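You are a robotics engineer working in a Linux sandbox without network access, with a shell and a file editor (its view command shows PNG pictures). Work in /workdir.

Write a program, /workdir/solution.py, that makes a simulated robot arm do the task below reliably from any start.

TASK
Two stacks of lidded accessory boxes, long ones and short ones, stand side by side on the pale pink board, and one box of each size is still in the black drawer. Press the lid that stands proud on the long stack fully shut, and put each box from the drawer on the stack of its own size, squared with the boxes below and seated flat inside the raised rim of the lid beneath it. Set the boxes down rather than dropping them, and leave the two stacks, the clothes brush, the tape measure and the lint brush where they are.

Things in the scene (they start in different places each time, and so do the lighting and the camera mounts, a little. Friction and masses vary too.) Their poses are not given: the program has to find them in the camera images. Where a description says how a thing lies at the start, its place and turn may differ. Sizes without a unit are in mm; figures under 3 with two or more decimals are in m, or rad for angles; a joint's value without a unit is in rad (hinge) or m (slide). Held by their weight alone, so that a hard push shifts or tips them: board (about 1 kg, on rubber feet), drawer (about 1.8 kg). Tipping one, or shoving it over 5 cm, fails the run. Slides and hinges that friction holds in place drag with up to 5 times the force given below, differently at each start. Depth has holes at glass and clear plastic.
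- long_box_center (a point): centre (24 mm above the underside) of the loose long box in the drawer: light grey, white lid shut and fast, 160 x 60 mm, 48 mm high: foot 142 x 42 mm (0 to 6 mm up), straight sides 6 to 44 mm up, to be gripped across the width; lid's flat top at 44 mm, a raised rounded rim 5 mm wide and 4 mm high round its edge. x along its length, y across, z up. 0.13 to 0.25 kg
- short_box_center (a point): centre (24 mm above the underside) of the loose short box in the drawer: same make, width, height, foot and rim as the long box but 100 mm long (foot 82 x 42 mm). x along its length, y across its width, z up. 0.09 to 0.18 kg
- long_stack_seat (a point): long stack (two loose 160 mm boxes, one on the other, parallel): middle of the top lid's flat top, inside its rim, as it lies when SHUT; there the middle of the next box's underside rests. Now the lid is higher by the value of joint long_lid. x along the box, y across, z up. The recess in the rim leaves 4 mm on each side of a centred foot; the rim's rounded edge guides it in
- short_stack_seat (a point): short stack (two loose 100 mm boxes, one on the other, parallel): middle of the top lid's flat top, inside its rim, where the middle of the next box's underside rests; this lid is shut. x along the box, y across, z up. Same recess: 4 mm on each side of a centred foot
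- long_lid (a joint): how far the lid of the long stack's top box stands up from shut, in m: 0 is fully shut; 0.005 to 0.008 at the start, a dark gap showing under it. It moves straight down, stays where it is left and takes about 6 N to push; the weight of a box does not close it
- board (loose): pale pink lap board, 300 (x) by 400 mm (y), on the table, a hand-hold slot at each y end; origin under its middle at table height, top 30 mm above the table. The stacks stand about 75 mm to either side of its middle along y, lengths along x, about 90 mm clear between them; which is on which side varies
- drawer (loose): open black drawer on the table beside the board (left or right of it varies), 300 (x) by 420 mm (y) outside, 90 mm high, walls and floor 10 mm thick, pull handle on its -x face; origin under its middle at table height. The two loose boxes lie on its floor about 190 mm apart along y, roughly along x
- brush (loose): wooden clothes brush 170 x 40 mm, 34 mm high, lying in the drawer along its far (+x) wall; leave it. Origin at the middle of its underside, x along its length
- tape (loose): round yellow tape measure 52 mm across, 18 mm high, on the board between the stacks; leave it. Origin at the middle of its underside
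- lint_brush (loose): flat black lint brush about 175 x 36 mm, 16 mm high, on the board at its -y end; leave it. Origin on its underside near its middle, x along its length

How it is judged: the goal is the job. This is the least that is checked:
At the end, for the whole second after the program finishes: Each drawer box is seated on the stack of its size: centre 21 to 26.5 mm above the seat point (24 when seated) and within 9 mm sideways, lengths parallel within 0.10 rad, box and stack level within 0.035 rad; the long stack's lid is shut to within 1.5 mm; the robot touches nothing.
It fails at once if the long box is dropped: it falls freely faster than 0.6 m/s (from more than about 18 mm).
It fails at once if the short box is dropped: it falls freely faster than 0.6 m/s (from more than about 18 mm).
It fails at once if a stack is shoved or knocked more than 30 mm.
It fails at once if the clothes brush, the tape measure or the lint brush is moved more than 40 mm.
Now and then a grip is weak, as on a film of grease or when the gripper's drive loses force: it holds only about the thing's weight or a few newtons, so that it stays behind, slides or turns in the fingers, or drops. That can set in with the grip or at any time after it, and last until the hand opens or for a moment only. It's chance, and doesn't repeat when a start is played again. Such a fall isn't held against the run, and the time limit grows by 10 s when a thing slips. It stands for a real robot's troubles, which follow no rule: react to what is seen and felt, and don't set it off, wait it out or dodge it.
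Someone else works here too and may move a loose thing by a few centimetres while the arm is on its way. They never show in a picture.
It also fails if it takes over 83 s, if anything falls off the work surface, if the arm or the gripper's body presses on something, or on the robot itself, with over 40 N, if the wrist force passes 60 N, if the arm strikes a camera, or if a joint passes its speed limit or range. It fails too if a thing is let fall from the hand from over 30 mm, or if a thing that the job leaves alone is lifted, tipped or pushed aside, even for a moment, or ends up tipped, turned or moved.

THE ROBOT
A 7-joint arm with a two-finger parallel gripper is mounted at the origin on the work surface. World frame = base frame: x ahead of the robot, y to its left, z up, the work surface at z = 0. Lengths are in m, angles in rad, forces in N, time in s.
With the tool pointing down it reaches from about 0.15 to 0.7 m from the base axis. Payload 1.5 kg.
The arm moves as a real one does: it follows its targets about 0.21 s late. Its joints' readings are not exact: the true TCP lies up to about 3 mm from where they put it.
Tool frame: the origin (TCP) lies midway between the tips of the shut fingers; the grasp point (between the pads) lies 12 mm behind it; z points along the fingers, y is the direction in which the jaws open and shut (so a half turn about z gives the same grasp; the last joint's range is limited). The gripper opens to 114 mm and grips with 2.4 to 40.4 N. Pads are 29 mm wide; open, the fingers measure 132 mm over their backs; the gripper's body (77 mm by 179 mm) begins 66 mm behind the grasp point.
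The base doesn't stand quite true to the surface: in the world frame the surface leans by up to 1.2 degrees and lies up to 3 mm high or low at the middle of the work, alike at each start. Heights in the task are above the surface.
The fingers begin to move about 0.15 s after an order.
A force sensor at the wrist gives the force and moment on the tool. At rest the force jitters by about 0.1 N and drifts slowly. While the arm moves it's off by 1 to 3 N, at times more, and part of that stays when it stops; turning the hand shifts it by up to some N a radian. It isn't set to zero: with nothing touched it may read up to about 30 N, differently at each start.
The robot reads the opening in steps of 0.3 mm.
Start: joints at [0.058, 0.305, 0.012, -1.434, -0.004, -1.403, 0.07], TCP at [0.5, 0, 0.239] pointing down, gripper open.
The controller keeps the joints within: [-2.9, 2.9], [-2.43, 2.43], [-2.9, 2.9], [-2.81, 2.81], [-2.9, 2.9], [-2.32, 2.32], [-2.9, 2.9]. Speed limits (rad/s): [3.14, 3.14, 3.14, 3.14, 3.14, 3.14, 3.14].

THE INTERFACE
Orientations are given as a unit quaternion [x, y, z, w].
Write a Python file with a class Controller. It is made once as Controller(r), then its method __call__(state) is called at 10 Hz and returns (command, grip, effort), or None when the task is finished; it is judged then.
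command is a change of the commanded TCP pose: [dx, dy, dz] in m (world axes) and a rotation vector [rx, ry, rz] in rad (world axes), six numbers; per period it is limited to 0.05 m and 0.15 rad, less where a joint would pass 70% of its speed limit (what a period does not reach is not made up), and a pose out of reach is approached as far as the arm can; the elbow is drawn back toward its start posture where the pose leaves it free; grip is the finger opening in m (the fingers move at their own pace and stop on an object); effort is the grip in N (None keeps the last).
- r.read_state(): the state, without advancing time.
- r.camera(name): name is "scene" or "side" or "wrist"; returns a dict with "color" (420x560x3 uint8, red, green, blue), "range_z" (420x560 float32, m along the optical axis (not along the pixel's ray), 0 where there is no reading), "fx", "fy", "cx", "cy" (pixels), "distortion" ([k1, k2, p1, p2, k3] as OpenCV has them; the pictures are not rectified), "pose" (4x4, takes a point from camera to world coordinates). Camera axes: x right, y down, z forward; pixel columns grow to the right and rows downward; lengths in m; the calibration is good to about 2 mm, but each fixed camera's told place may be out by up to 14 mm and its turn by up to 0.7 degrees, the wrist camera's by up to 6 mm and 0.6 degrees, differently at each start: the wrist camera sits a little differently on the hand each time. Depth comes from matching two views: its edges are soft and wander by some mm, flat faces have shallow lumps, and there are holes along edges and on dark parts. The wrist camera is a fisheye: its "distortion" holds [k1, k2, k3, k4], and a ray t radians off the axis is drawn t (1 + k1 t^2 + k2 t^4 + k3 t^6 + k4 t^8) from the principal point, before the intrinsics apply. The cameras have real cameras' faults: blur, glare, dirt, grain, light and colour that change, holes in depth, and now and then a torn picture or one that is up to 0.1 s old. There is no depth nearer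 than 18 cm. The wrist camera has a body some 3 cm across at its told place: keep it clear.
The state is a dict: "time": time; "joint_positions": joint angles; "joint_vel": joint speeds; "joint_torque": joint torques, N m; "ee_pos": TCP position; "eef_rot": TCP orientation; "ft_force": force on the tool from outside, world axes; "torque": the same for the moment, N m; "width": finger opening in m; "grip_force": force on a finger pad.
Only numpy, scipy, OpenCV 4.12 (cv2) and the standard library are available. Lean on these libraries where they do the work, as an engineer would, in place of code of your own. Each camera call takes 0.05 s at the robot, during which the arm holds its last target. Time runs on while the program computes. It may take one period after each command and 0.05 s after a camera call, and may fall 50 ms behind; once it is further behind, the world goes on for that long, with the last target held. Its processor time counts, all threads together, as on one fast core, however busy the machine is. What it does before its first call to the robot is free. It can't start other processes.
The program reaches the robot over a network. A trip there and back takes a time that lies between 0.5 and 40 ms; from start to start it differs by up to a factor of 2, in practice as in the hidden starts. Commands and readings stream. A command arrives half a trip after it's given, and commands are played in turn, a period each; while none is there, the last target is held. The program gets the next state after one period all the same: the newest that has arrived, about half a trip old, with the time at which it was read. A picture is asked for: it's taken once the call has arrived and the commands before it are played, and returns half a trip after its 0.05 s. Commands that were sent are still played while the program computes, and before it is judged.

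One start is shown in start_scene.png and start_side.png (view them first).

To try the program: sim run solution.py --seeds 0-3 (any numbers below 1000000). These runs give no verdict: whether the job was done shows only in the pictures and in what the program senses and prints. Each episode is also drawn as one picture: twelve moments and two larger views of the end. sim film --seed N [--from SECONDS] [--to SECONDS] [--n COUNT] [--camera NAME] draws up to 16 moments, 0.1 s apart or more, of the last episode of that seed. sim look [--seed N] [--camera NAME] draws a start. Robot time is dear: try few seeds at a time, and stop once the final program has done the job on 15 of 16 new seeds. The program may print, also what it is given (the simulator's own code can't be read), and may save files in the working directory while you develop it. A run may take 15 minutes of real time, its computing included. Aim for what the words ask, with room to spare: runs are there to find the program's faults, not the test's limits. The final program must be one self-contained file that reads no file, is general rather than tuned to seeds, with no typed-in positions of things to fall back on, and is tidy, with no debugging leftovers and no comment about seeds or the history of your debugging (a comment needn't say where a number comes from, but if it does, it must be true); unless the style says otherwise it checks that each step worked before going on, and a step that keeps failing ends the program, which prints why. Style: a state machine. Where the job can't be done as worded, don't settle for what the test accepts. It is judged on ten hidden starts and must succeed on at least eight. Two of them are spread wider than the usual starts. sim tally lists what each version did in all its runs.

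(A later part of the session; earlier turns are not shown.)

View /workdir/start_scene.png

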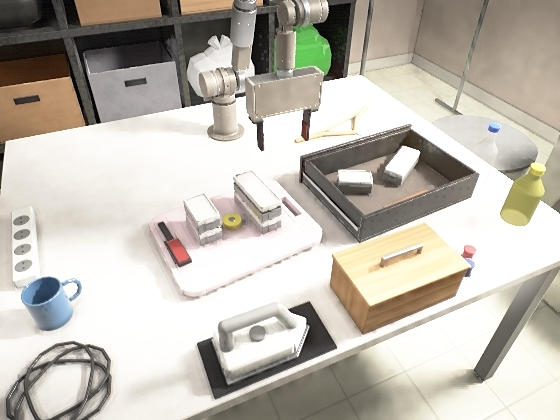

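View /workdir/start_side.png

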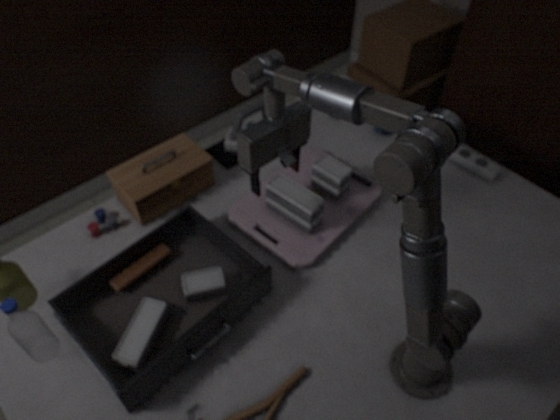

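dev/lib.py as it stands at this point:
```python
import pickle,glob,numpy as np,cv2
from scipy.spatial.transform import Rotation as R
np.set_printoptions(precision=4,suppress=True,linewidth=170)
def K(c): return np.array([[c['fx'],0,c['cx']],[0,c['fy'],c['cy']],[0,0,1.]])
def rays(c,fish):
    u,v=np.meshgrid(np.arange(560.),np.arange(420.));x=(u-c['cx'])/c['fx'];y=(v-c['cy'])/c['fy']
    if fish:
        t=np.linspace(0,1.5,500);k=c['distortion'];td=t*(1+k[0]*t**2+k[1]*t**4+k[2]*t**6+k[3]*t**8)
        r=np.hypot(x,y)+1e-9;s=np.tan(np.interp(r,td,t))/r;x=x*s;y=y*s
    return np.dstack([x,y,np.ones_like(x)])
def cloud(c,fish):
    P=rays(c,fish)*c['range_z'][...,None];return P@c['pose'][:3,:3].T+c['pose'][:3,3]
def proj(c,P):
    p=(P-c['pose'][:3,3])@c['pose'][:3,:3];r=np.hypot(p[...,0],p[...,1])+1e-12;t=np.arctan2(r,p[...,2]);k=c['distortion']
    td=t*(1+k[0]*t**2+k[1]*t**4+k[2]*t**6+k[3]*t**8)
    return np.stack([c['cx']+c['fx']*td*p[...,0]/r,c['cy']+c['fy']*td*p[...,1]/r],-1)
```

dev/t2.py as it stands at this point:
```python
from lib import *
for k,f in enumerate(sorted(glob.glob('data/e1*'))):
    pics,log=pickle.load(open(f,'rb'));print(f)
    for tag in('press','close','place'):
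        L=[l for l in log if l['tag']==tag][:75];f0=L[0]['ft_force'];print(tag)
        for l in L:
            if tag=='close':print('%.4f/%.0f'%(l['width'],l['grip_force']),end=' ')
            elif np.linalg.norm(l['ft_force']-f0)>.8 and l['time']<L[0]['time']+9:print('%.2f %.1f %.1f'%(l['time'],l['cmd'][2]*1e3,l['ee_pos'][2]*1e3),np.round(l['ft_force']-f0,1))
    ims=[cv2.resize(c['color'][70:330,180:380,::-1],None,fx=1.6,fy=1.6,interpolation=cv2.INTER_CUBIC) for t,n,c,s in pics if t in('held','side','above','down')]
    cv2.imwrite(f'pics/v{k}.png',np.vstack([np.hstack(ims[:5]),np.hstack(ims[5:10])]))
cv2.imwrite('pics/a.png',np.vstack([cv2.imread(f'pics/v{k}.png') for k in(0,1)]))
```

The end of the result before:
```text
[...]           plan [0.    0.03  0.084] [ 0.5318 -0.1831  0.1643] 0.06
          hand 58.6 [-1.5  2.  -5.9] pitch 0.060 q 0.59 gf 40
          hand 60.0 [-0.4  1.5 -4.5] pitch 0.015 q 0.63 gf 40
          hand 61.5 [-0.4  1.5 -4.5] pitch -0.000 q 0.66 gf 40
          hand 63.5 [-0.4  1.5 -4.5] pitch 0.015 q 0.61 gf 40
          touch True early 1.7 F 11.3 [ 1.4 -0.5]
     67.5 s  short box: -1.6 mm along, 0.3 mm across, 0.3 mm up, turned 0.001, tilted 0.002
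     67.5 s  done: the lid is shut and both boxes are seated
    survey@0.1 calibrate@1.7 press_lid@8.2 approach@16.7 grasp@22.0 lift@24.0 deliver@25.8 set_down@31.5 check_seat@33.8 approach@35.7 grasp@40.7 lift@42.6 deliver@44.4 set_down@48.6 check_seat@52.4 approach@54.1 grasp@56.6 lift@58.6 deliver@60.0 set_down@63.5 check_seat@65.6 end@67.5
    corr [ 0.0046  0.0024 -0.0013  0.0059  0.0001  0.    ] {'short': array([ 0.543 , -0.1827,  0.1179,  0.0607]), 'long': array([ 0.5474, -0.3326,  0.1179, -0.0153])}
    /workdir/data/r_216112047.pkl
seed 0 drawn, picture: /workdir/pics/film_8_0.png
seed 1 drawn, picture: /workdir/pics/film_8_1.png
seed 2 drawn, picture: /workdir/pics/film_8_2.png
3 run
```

```bash
cd /workdir; cat > dev/t5.py <<'E'
from lib import *
import sys
pics,log=pickle.load(open(sys.argv[1],'rb'));t0,t1=map(float,sys.argv[2:4])
ims=[]
for n,c,s,*_ in pics:
    if t0<=s['time']<=t1:
        im=cv2.resize(c['color'][110:320,200:360,::-1],None,fx=2.5,fy=2.5,interpolation=cv2.INTER_CUBIC);im=np.clip(im*(230/np.percentile(im,99)),0,255).astype('u1')
        cv2.putText(im,'%s %.1f'%(n,s['time']),(5,20),0,.6,(0,0,255),2);ims.append(im)
ims=ims[:12]
while len(ims)%4:ims.append(ims[0]*0)
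cv2.imwrite('pics/a.png',np.vstack([np.hstack(ims[i:i+4]) for i in range(0,len(ims),4)]))
if len(sys.argv)>4:
  for l in log:
    if t0<=l['time']<=t1: print('%.1f'%l['time'],l['name'],np.round(l['pose'][:3]*1e3,1),np.round((l['target']-l['pose'])[:3]*1e3,1),np.round(l['ft_force'],1),'w %.1f g %.1f'%(l['width']*1e3,l['grip_force']))
E
python3 dev/t5.py data/r_216112047.pkl 42 52.5 1
```

View /workdir/pics/a.png

```text
42.0 grasp [517.8 113.9  30.6] [ 0.1  0.3 -6.9] [ -0.5  -5.1 -20.2] w 83.9 g 0.0
42.1 grasp [517.8 113.9  26.9] [ 0.1  0.4 -3.2] [ -0.9  -5.3 -20.4] w 83.9 g 0.0
42.2 grasp [517.9 113.9  25.1] [ 0.   0.4 -1.5] [ -0.5  -5.3 -20.1] w 82.6 g 0.0
42.3 grasp [518.  113.9  24.4] [-0.   0.4 -0.7] [ -0.6  -5.1 -19.9] w 73.7 g 0.0
42.4 grasp [518.  114.   24.1] [-0.1  0.3 -0.5] [ -0.5  -5.1 -19.9] w 62.5 g 0.0
42.5 grasp [518.  113.9  24.1] [-0.1  0.4 -0.4] [ -0.5  -5.2 -19.2] w 59.9 g 40.0
42.6 lift [518.  113.9  24.1] [-0.1  0.4  4.5] [ -0.4  -5.4 -18.7] w 59.9 g 33.9
42.8 lift [518.  113.9  24.1] [-0.1  0.4 17.9] [ -0.3  -5.2 -18.1] w 59.9 g 23.1
42.9 lift [517.2 113.8  24. ] [ 0.7  0.5 37.3] [  0.7  -5.  -18.7] w 59.9 g 23.1
43.0 lift [513.  112.9  26.2] [ 4.9  1.4 58.5] [ -0.5  -5.4 -22.3] w 59.9 g 23.1
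43.1 lift [513.1 112.7  38.4] [ 4.8  1.6 71.1] [ -1.7  -5.3 -21. ] w 59.9 g 23.1
43.2 lift [516.5 113.7  56.5] [ 1.4  0.6 77.1] [  0.2  -4.6 -20.9] w 59.9 g 23.1
43.3 lift [516.5 113.6  77.7] [ 1.5  0.7 77.2] [ -0.9  -5.3 -21.1] w 59.9 g 23.1
43.4 lift [517.  113.7 100.9] [ 0.9  0.6 70. ] [  0.5  -4.4 -21.5] w 59.9 g 23.1
43.5 lift [517.3 113.7 124. ] [ 0.6  0.6 55.5] [ -0.8  -4.9 -20.4] w 59.9 g 23.1
43.6 lift [517.5 113.6 144.6] [ 0.4  0.7 35.7] [ -0.   -5.5 -20.8] w 59.9 g 23.1
43.7 lift [517.5 113.7 160.5] [ 0.4  0.6 19.8] [ -0.6  -4.6 -19.7] w 59.9 g 23.1
43.8 lift [517.3 113.8 170.3] [ 0.6  0.5 10. ] [  0.2  -4.7 -20.9] w 59.9 g 23.1
43.9 lift [517.3 114.  175.4] [0.6 0.3 4.9] [ -0.3  -5.2 -21. ] w 59.9 g 23.1
44.0 lift [517.4 114.  177.8] [0.6 0.3 2.5] [ -0.5  -5.6 -21.2] w 59.9 g 23.1
44.1 lift [517.5 113.9 179. ] [0.4 0.4 1.3] [ -0.3  -5.1 -21.2] w 59.9 g 23.1
44.2 lift [517.6 113.8 179.6] [0.3 0.5 0.7] [ -0.6  -5.3 -21.4] w 59.9 g 23.1
44.3 lift [517.7 113.9 180. ] [0.2 0.4 0.3] [ -0.7  -5.2 -21.3] w 59.9 g 23.1
44.4 deliver [517.8 113.9 180.2] [ 0.7 -5.2  0.1] [ -0.7  -5.2 -21.2] w 59.9 g 23.1
44.6 deliver [517.9 114.  180.3] [  2.1 -20.4  -0. ] [ -0.7  -5.2 -21.3] w 59.9 g 23.1
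44.7 deliver [518.  113.5 180.5] [  4.1 -41.8  -0.2] [ -0.7  -4.7 -21.4] w 59.9 g 23.1
44.8 deliver [519.1 107.6 181. ] [  5.6 -62.6  -0.7] [ -0.2  -4.4 -20.9] w 59.9 g 23.1
44.9 deliver [521.7  93.7 182. ] [  5.8 -77.3  -1.7] [ -1.2  -3.9 -20.9] w 59.9 g 23.1
45.0 deliver [524.5  73.6 182.5] [  5.8 -85.6  -2.2] [ -1.2  -5.8 -22.1] w 59.9 g 23.1
45.1 deliver [526.8  48.9 182.8] [  6.  -86.4  -2.5] [ -0.9  -4.6 -21.4] w 59.9 g 23.1
45.2 deliver [528.1  21.6 183.2] [  6.7 -79.3  -2.9] [ -0.8  -5.  -21.1] w 59.9 g 23.1
45.3 deliver [529.1  -5.8 183.8] [  6.9 -64.3  -3.5] [ -1.6  -5.2 -20.7] w 59.9 g 23.1
45.4 deliver [531.1 -32.  184. ] [  5.2 -40.9  -3.7] [ -0.7  -5.3 -21.6] w 59.9 g 23.1
45.5 deliver [533.4 -54.1 184.2] [  2.9 -18.9  -3.9] [ -1.2  -5.9 -21.9] w 59.9 g 23.1
45.6 deliver [534.9 -66.1 183.9] [ 1.4 -6.8 -3.6] [ -0.5  -6.1 -21. ] w 59.9 g 23.1
45.7 deliver [535.4 -71.5 182.8] [ 0.9 -1.5 -2.5] [ -0.7  -5.6 -21.3] w 59.9 g 23.1
45.8 deliver [535.6 -73.5 181.9] [ 0.7  0.6 -1.6] [ -0.8  -5.5 -21.1] w 59.9 g 23.1
45.9 deliver [536.  -73.1 181.2] [ 0.3  0.2 -0.9] [ -0.6  -5.1 -21.1] w 59.9 g 23.1
46.0 deliver [536.2 -72.7 180.7] [ 0.1 -0.2 -0.4] [ -0.5  -5.1 -21.2] w 59.9 g 23.1
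46.1 deliver [536.4 -72.4 180.6] [-0.  -0.6 -0.3] [ -0.5  -5.1 -21.2] w 59.9 g 23.1
46.2 deliver [536.5 -72.1 180.5] [-0.2 -0.9 -0.2] [ -0.4  -5.1 -21.1] w 59.9 g 23.1
46.3 deliver [536.7 -71.7 180.5] [-0.4 -1.2 -0.2] [ -0.6  -5.2 -21.2] w 59.9 g 23.1
46.4 deliver [536.8 -71.4 180.4] [-0.5 -1.5 -0.1] [ -0.6  -5.  -21.1] w 59.9 g 23.1
46.5 deliver [536.8 -72.2 180.4] [-0.5 -0.7 -0.1] [ -0.5  -5.4 -21. ] w 59.9 g 23.1
46.6 deliver [536.8 -72.8 180.4] [-0.5 -0.1 -0.1] [ -0.4  -5.2 -21.4] w 59.9 g 23.1
46.7 deliver [536.9 -73.1 180.3] [-0.6  0.2 -0. ] [ -0.6  -5.1 -21.4] w 59.9 g 23.1
46.8 deliver [536.9 -73.3 180.3] [-0.3 -5.   0. ] [ -0.6  -5.  -21.2] w 59.9 g 23.1
47.0 deliver [537.1 -73.4 180.3] [  0.4 -19.1   0. ] [ -0.4  -5.2 -21.2] w 59.9 g 23.1
47.1 deliver [536.9 -74.6 180.2] [  1.8 -37.6   0.1] [ -0.7  -4.3 -21.6] w 59.9 g 23.1
47.2 deliver [535.5 -80.5 180.3] [  4.6 -53.8   0. ] [ -0.6  -4.2 -21.6] w 59.9 g 23.1
47.3 deliver [535.2 -92.2 180.5] [  6.2 -63.1  -0.2] [ -0.8  -4.1 -21.8] w 59.9 g 23.1
47.4 deliver [ 539.2 -109.8  180.7] [  3.1 -62.4  -0.4] [ -0.6  -5.3 -21.2] w 59.9 g 23.1
47.5 deliver [ 540.2 -130.2  180.8] [  2.7 -51.5  -4.1] [ -1.2  -4.3 -20.7] w 59.9 g 23.1
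47.6 deliver [ 541.3 -150.4  180.6] [  1.7 -32.3 -13.8] [ -1.4  -5.3 -20.5] w 59.9 g 23.1
47.7 deliver [ 541.1 -169.6  179.6] [  1.9 -13.1 -22.3] [ -1.4  -6.4 -19.7] w 59.9 g 23.1
47.8 deliver [ 541.1 -178.6  175.3] [  1.8  -4.1 -21. ] [ -1.   -6.  -21.1] w 59.9 g 23.1
47.9 deliver [ 543.7 -182.4  169.5] [ -0.8  -0.3 -15.2] [ -1.   -5.3 -20.4] w 59.9 g 23.1
48.0 deliver [ 543.8 -183.2  162.5] [-0.8  0.4 -8.2] [ -0.7  -5.5 -21.8] w 59.9 g 23.1
48.1 deliver [ 543.1 -182.5  158. ] [-0.1 -0.3 -3.7] [ -0.3  -5.4 -21.3] w 59.9 g 23.1
48.2 deliver [ 543.4 -182.5  156.1] [-0.4 -0.2 -1.8] [ -0.7  -5.1 -21.6] w 59.9 g 23.1
48.3 deliver [ 543.5 -182.6  155.3] [-0.5 -0.1 -1. ] [ -0.5  -5.  -21.1] w 59.9 g 23.1
48.4 deliver [ 543.4 -182.7  154.8] [-0.4  0.  -0.5] [ -0.3  -5.  -21. ] w 59.9 g 23.1
48.5 deliver [ 543.2 -182.9  154.5] [-0.2  0.1 -0.2] [ -0.3  -5.1 -21.1] w 59.9 g 23.1
48.6 set_down [ 543.1 -183.   154.3] [-4.3 -0.   1.7] [ -0.4  -5.2 -21.3] w 59.9 g 23.1
48.8 set_down [ 543.  -183.1  154. ] [-11.4  -0.3   5. ] [ -0.5  -5.1 -21. ] w 59.9 g 23.1
48.9 set_down [ 542.2 -183.   152.8] [-13.2  -0.5   7.3] [ -0.   -5.  -21.7] w 59.9 g 23.1
49.0 set_down [ 538.  -182.4  153.2] [-9.  -1.2  6.9] [ -0.4  -5.1 -21.4] w 59.9 g 23.1
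49.1 set_down [ 534.2 -182.2  156.1] [-5.2 -1.4  4. ] [ -0.5  -4.6 -21.3] w 59.9 g 23.1
49.2 set_down [ 531.5 -182.3  158.3] [-2.4 -1.3  1.8] [ -0.8  -5.1 -21.2] w 59.9 g 23.1
49.3 set_down [ 529.9 -182.8  159.4] [-0.8 -0.8  0.7] [ -0.5  -5.2 -21.4] w 59.9 g 23.1
49.4 set_down [ 529.3 -183.4  159.8] [-0.3 -0.2  0.3] [ -0.2  -5.1 -21.2] w 59.9 g 23.1
49.5 set_down [ 528.9 -184.   160. ] [0.1 0.4 0. ] [ -0.3  -5.2 -21.3] w 59.9 g 23.1
49.6 set_down [ 528.6 -184.4  160.2] [ 0.4  0.9 -0.1] [ -0.4  -5.  -21.2] w 59.9 g 23.1
49.7 set_down [ 528.5 -184.7  160.2] [ 0.5  1.2 -0.1] [ -0.3  -5.  -21.3] w 59.9 g 23.1
49.8 set_down [ 528.7 -184.5  160.2] [ 0.3  0.9 -2.8] [ -0.4  -4.8 -21.3] w 59.9 g 23.1
49.9 set_down [ 528.8 -184.2  160.2] [ 0.2  0.7 -8.4] [ -0.4  -5.  -21.3] w 59.9 g 23.1
50.0 set_down [ 529.  -184.2  159.6] [ -0.    0.6 -12.9] [ -0.4  -5.6 -21.1] w 59.9 g 23.1
50.1 set_down [ 529.1 -184.1  157.9] [ -0.1   0.5 -12.8] [ -0.3  -5.2 -21.4] w 59.9 g 23.1
50.2 set_down [ 529.2 -184.   155.3] [ -0.2   0.5 -11.5] [ -0.2  -5.4 -20.7] w 59.9 g 23.1
50.3 set_down [ 529.2 -184.   151.6] [-0.1  0.4 -9.1] [ -0.8  -5.3 -20.8] w 59.9 g 23.1
50.4 set_down [ 529.1 -183.9  148.2] [-0.1  0.4 -7.1] [ -0.5  -5.1 -21.2] w 59.9 g 23.1
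50.5 set_down [ 529.1 -183.9  145.7] [-0.   0.4 -5.8] [ -0.5  -4.9 -21.3] w 59.9 g 23.1
50.6 set_down [ 529.  -183.9  143.6] [-0.   0.4 -5.1] [ -0.6  -5.3 -21.1] w 59.9 g 23.1
50.7 set_down [ 529. -184.  142.] [-0.   0.4 -4.7] [ -0.4  -5.3 -21.2] w 59.9 g 23.1
50.8 set_down [ 529.  -183.9  140.4] [ 0.   0.4 -4.4] [ -0.4  -5.2 -21.3] w 59.9 g 23.1
50.9 set_down [ 529. -184.  139.] [ 0.   0.4 -4.3] [ -0.2  -5.2 -21.1] w 59.9 g 23.1
51.0 set_down [ 529.  -183.9  137.7] [-0.   0.4 -4.3] [ -0.7  -5.2 -21. ] w 59.9 g 23.1
51.1 set_down [ 529.2 -184.   136.6] [-0.2  0.4 -4.5] [ -0.2  -4.8 -20.4] w 59.9 g 23.1
51.2 set_down [ 529.9 -184.   135.4] [-0.9  0.4 -4.6] [ -0.3  -5.1 -20.6] w 59.9 g 23.1
51.3 set_down [ 529.8 -183.9  134.9] [-0.8  0.4 -4.2] [ -0.7  -5.1 -17.7] w 59.9 g 23.1
51.4 set_down [ 529.8 -184.   133.6] [-0.8  0.4 -2.8] [ -0.2  -5.4 -17.7] w 59.9 g 23.1
51.5 set_down [ 529.7 -184.   132.3] [-0.7  0.4 -1.5] [ -0.2  -5.2 -18. ] w 59.9 g 23.1
51.6 set_down [ 529.6 -184.   131.6] [-0.6  0.4 -0.8] [ -0.3  -5.3 -17.9] w 59.9 g 23.1
51.9 set_down [ 529.4 -184.   131.1] [-0.4  0.4 -0.3] [  0.1  -5.2 -18.1] w 59.9 g 23.1
52.0 set_down [ 528.8 -183.7  130.7] [0.2 0.2 0.1] [ -0.5  -5.1 -19.4] w 61.2 g 0.0
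52.0 set_down [ 527.4 -183.3  129.9] [ 1.7 -0.2  0.9] [ -0.5  -5.  -20.1] w 70.4 g 0.0
52.1 set_down [ 527.9 -183.5  129.9] [ 1.2 -0.   0.9] [ -0.2  -5.  -20.1] w 80.9 g 0.0
52.2 set_down [ 528.8 -183.8  129.9] [0.2 0.3 0.9] [ -0.1  -5.1 -20.1] w 83.6 g 0.0
52.4 check_seat [ 528.6 -183.8  129.9] [0.5 0.2 6.2] [ -0.5  -5.1 -20.2] w 83.9 g 0.0
52.5 check_seat [ 528.7 -183.8  129.9] [ 0.3  0.3 19.5] [ -0.5  -5.  -20.3] w 83.9 g 0.0
```

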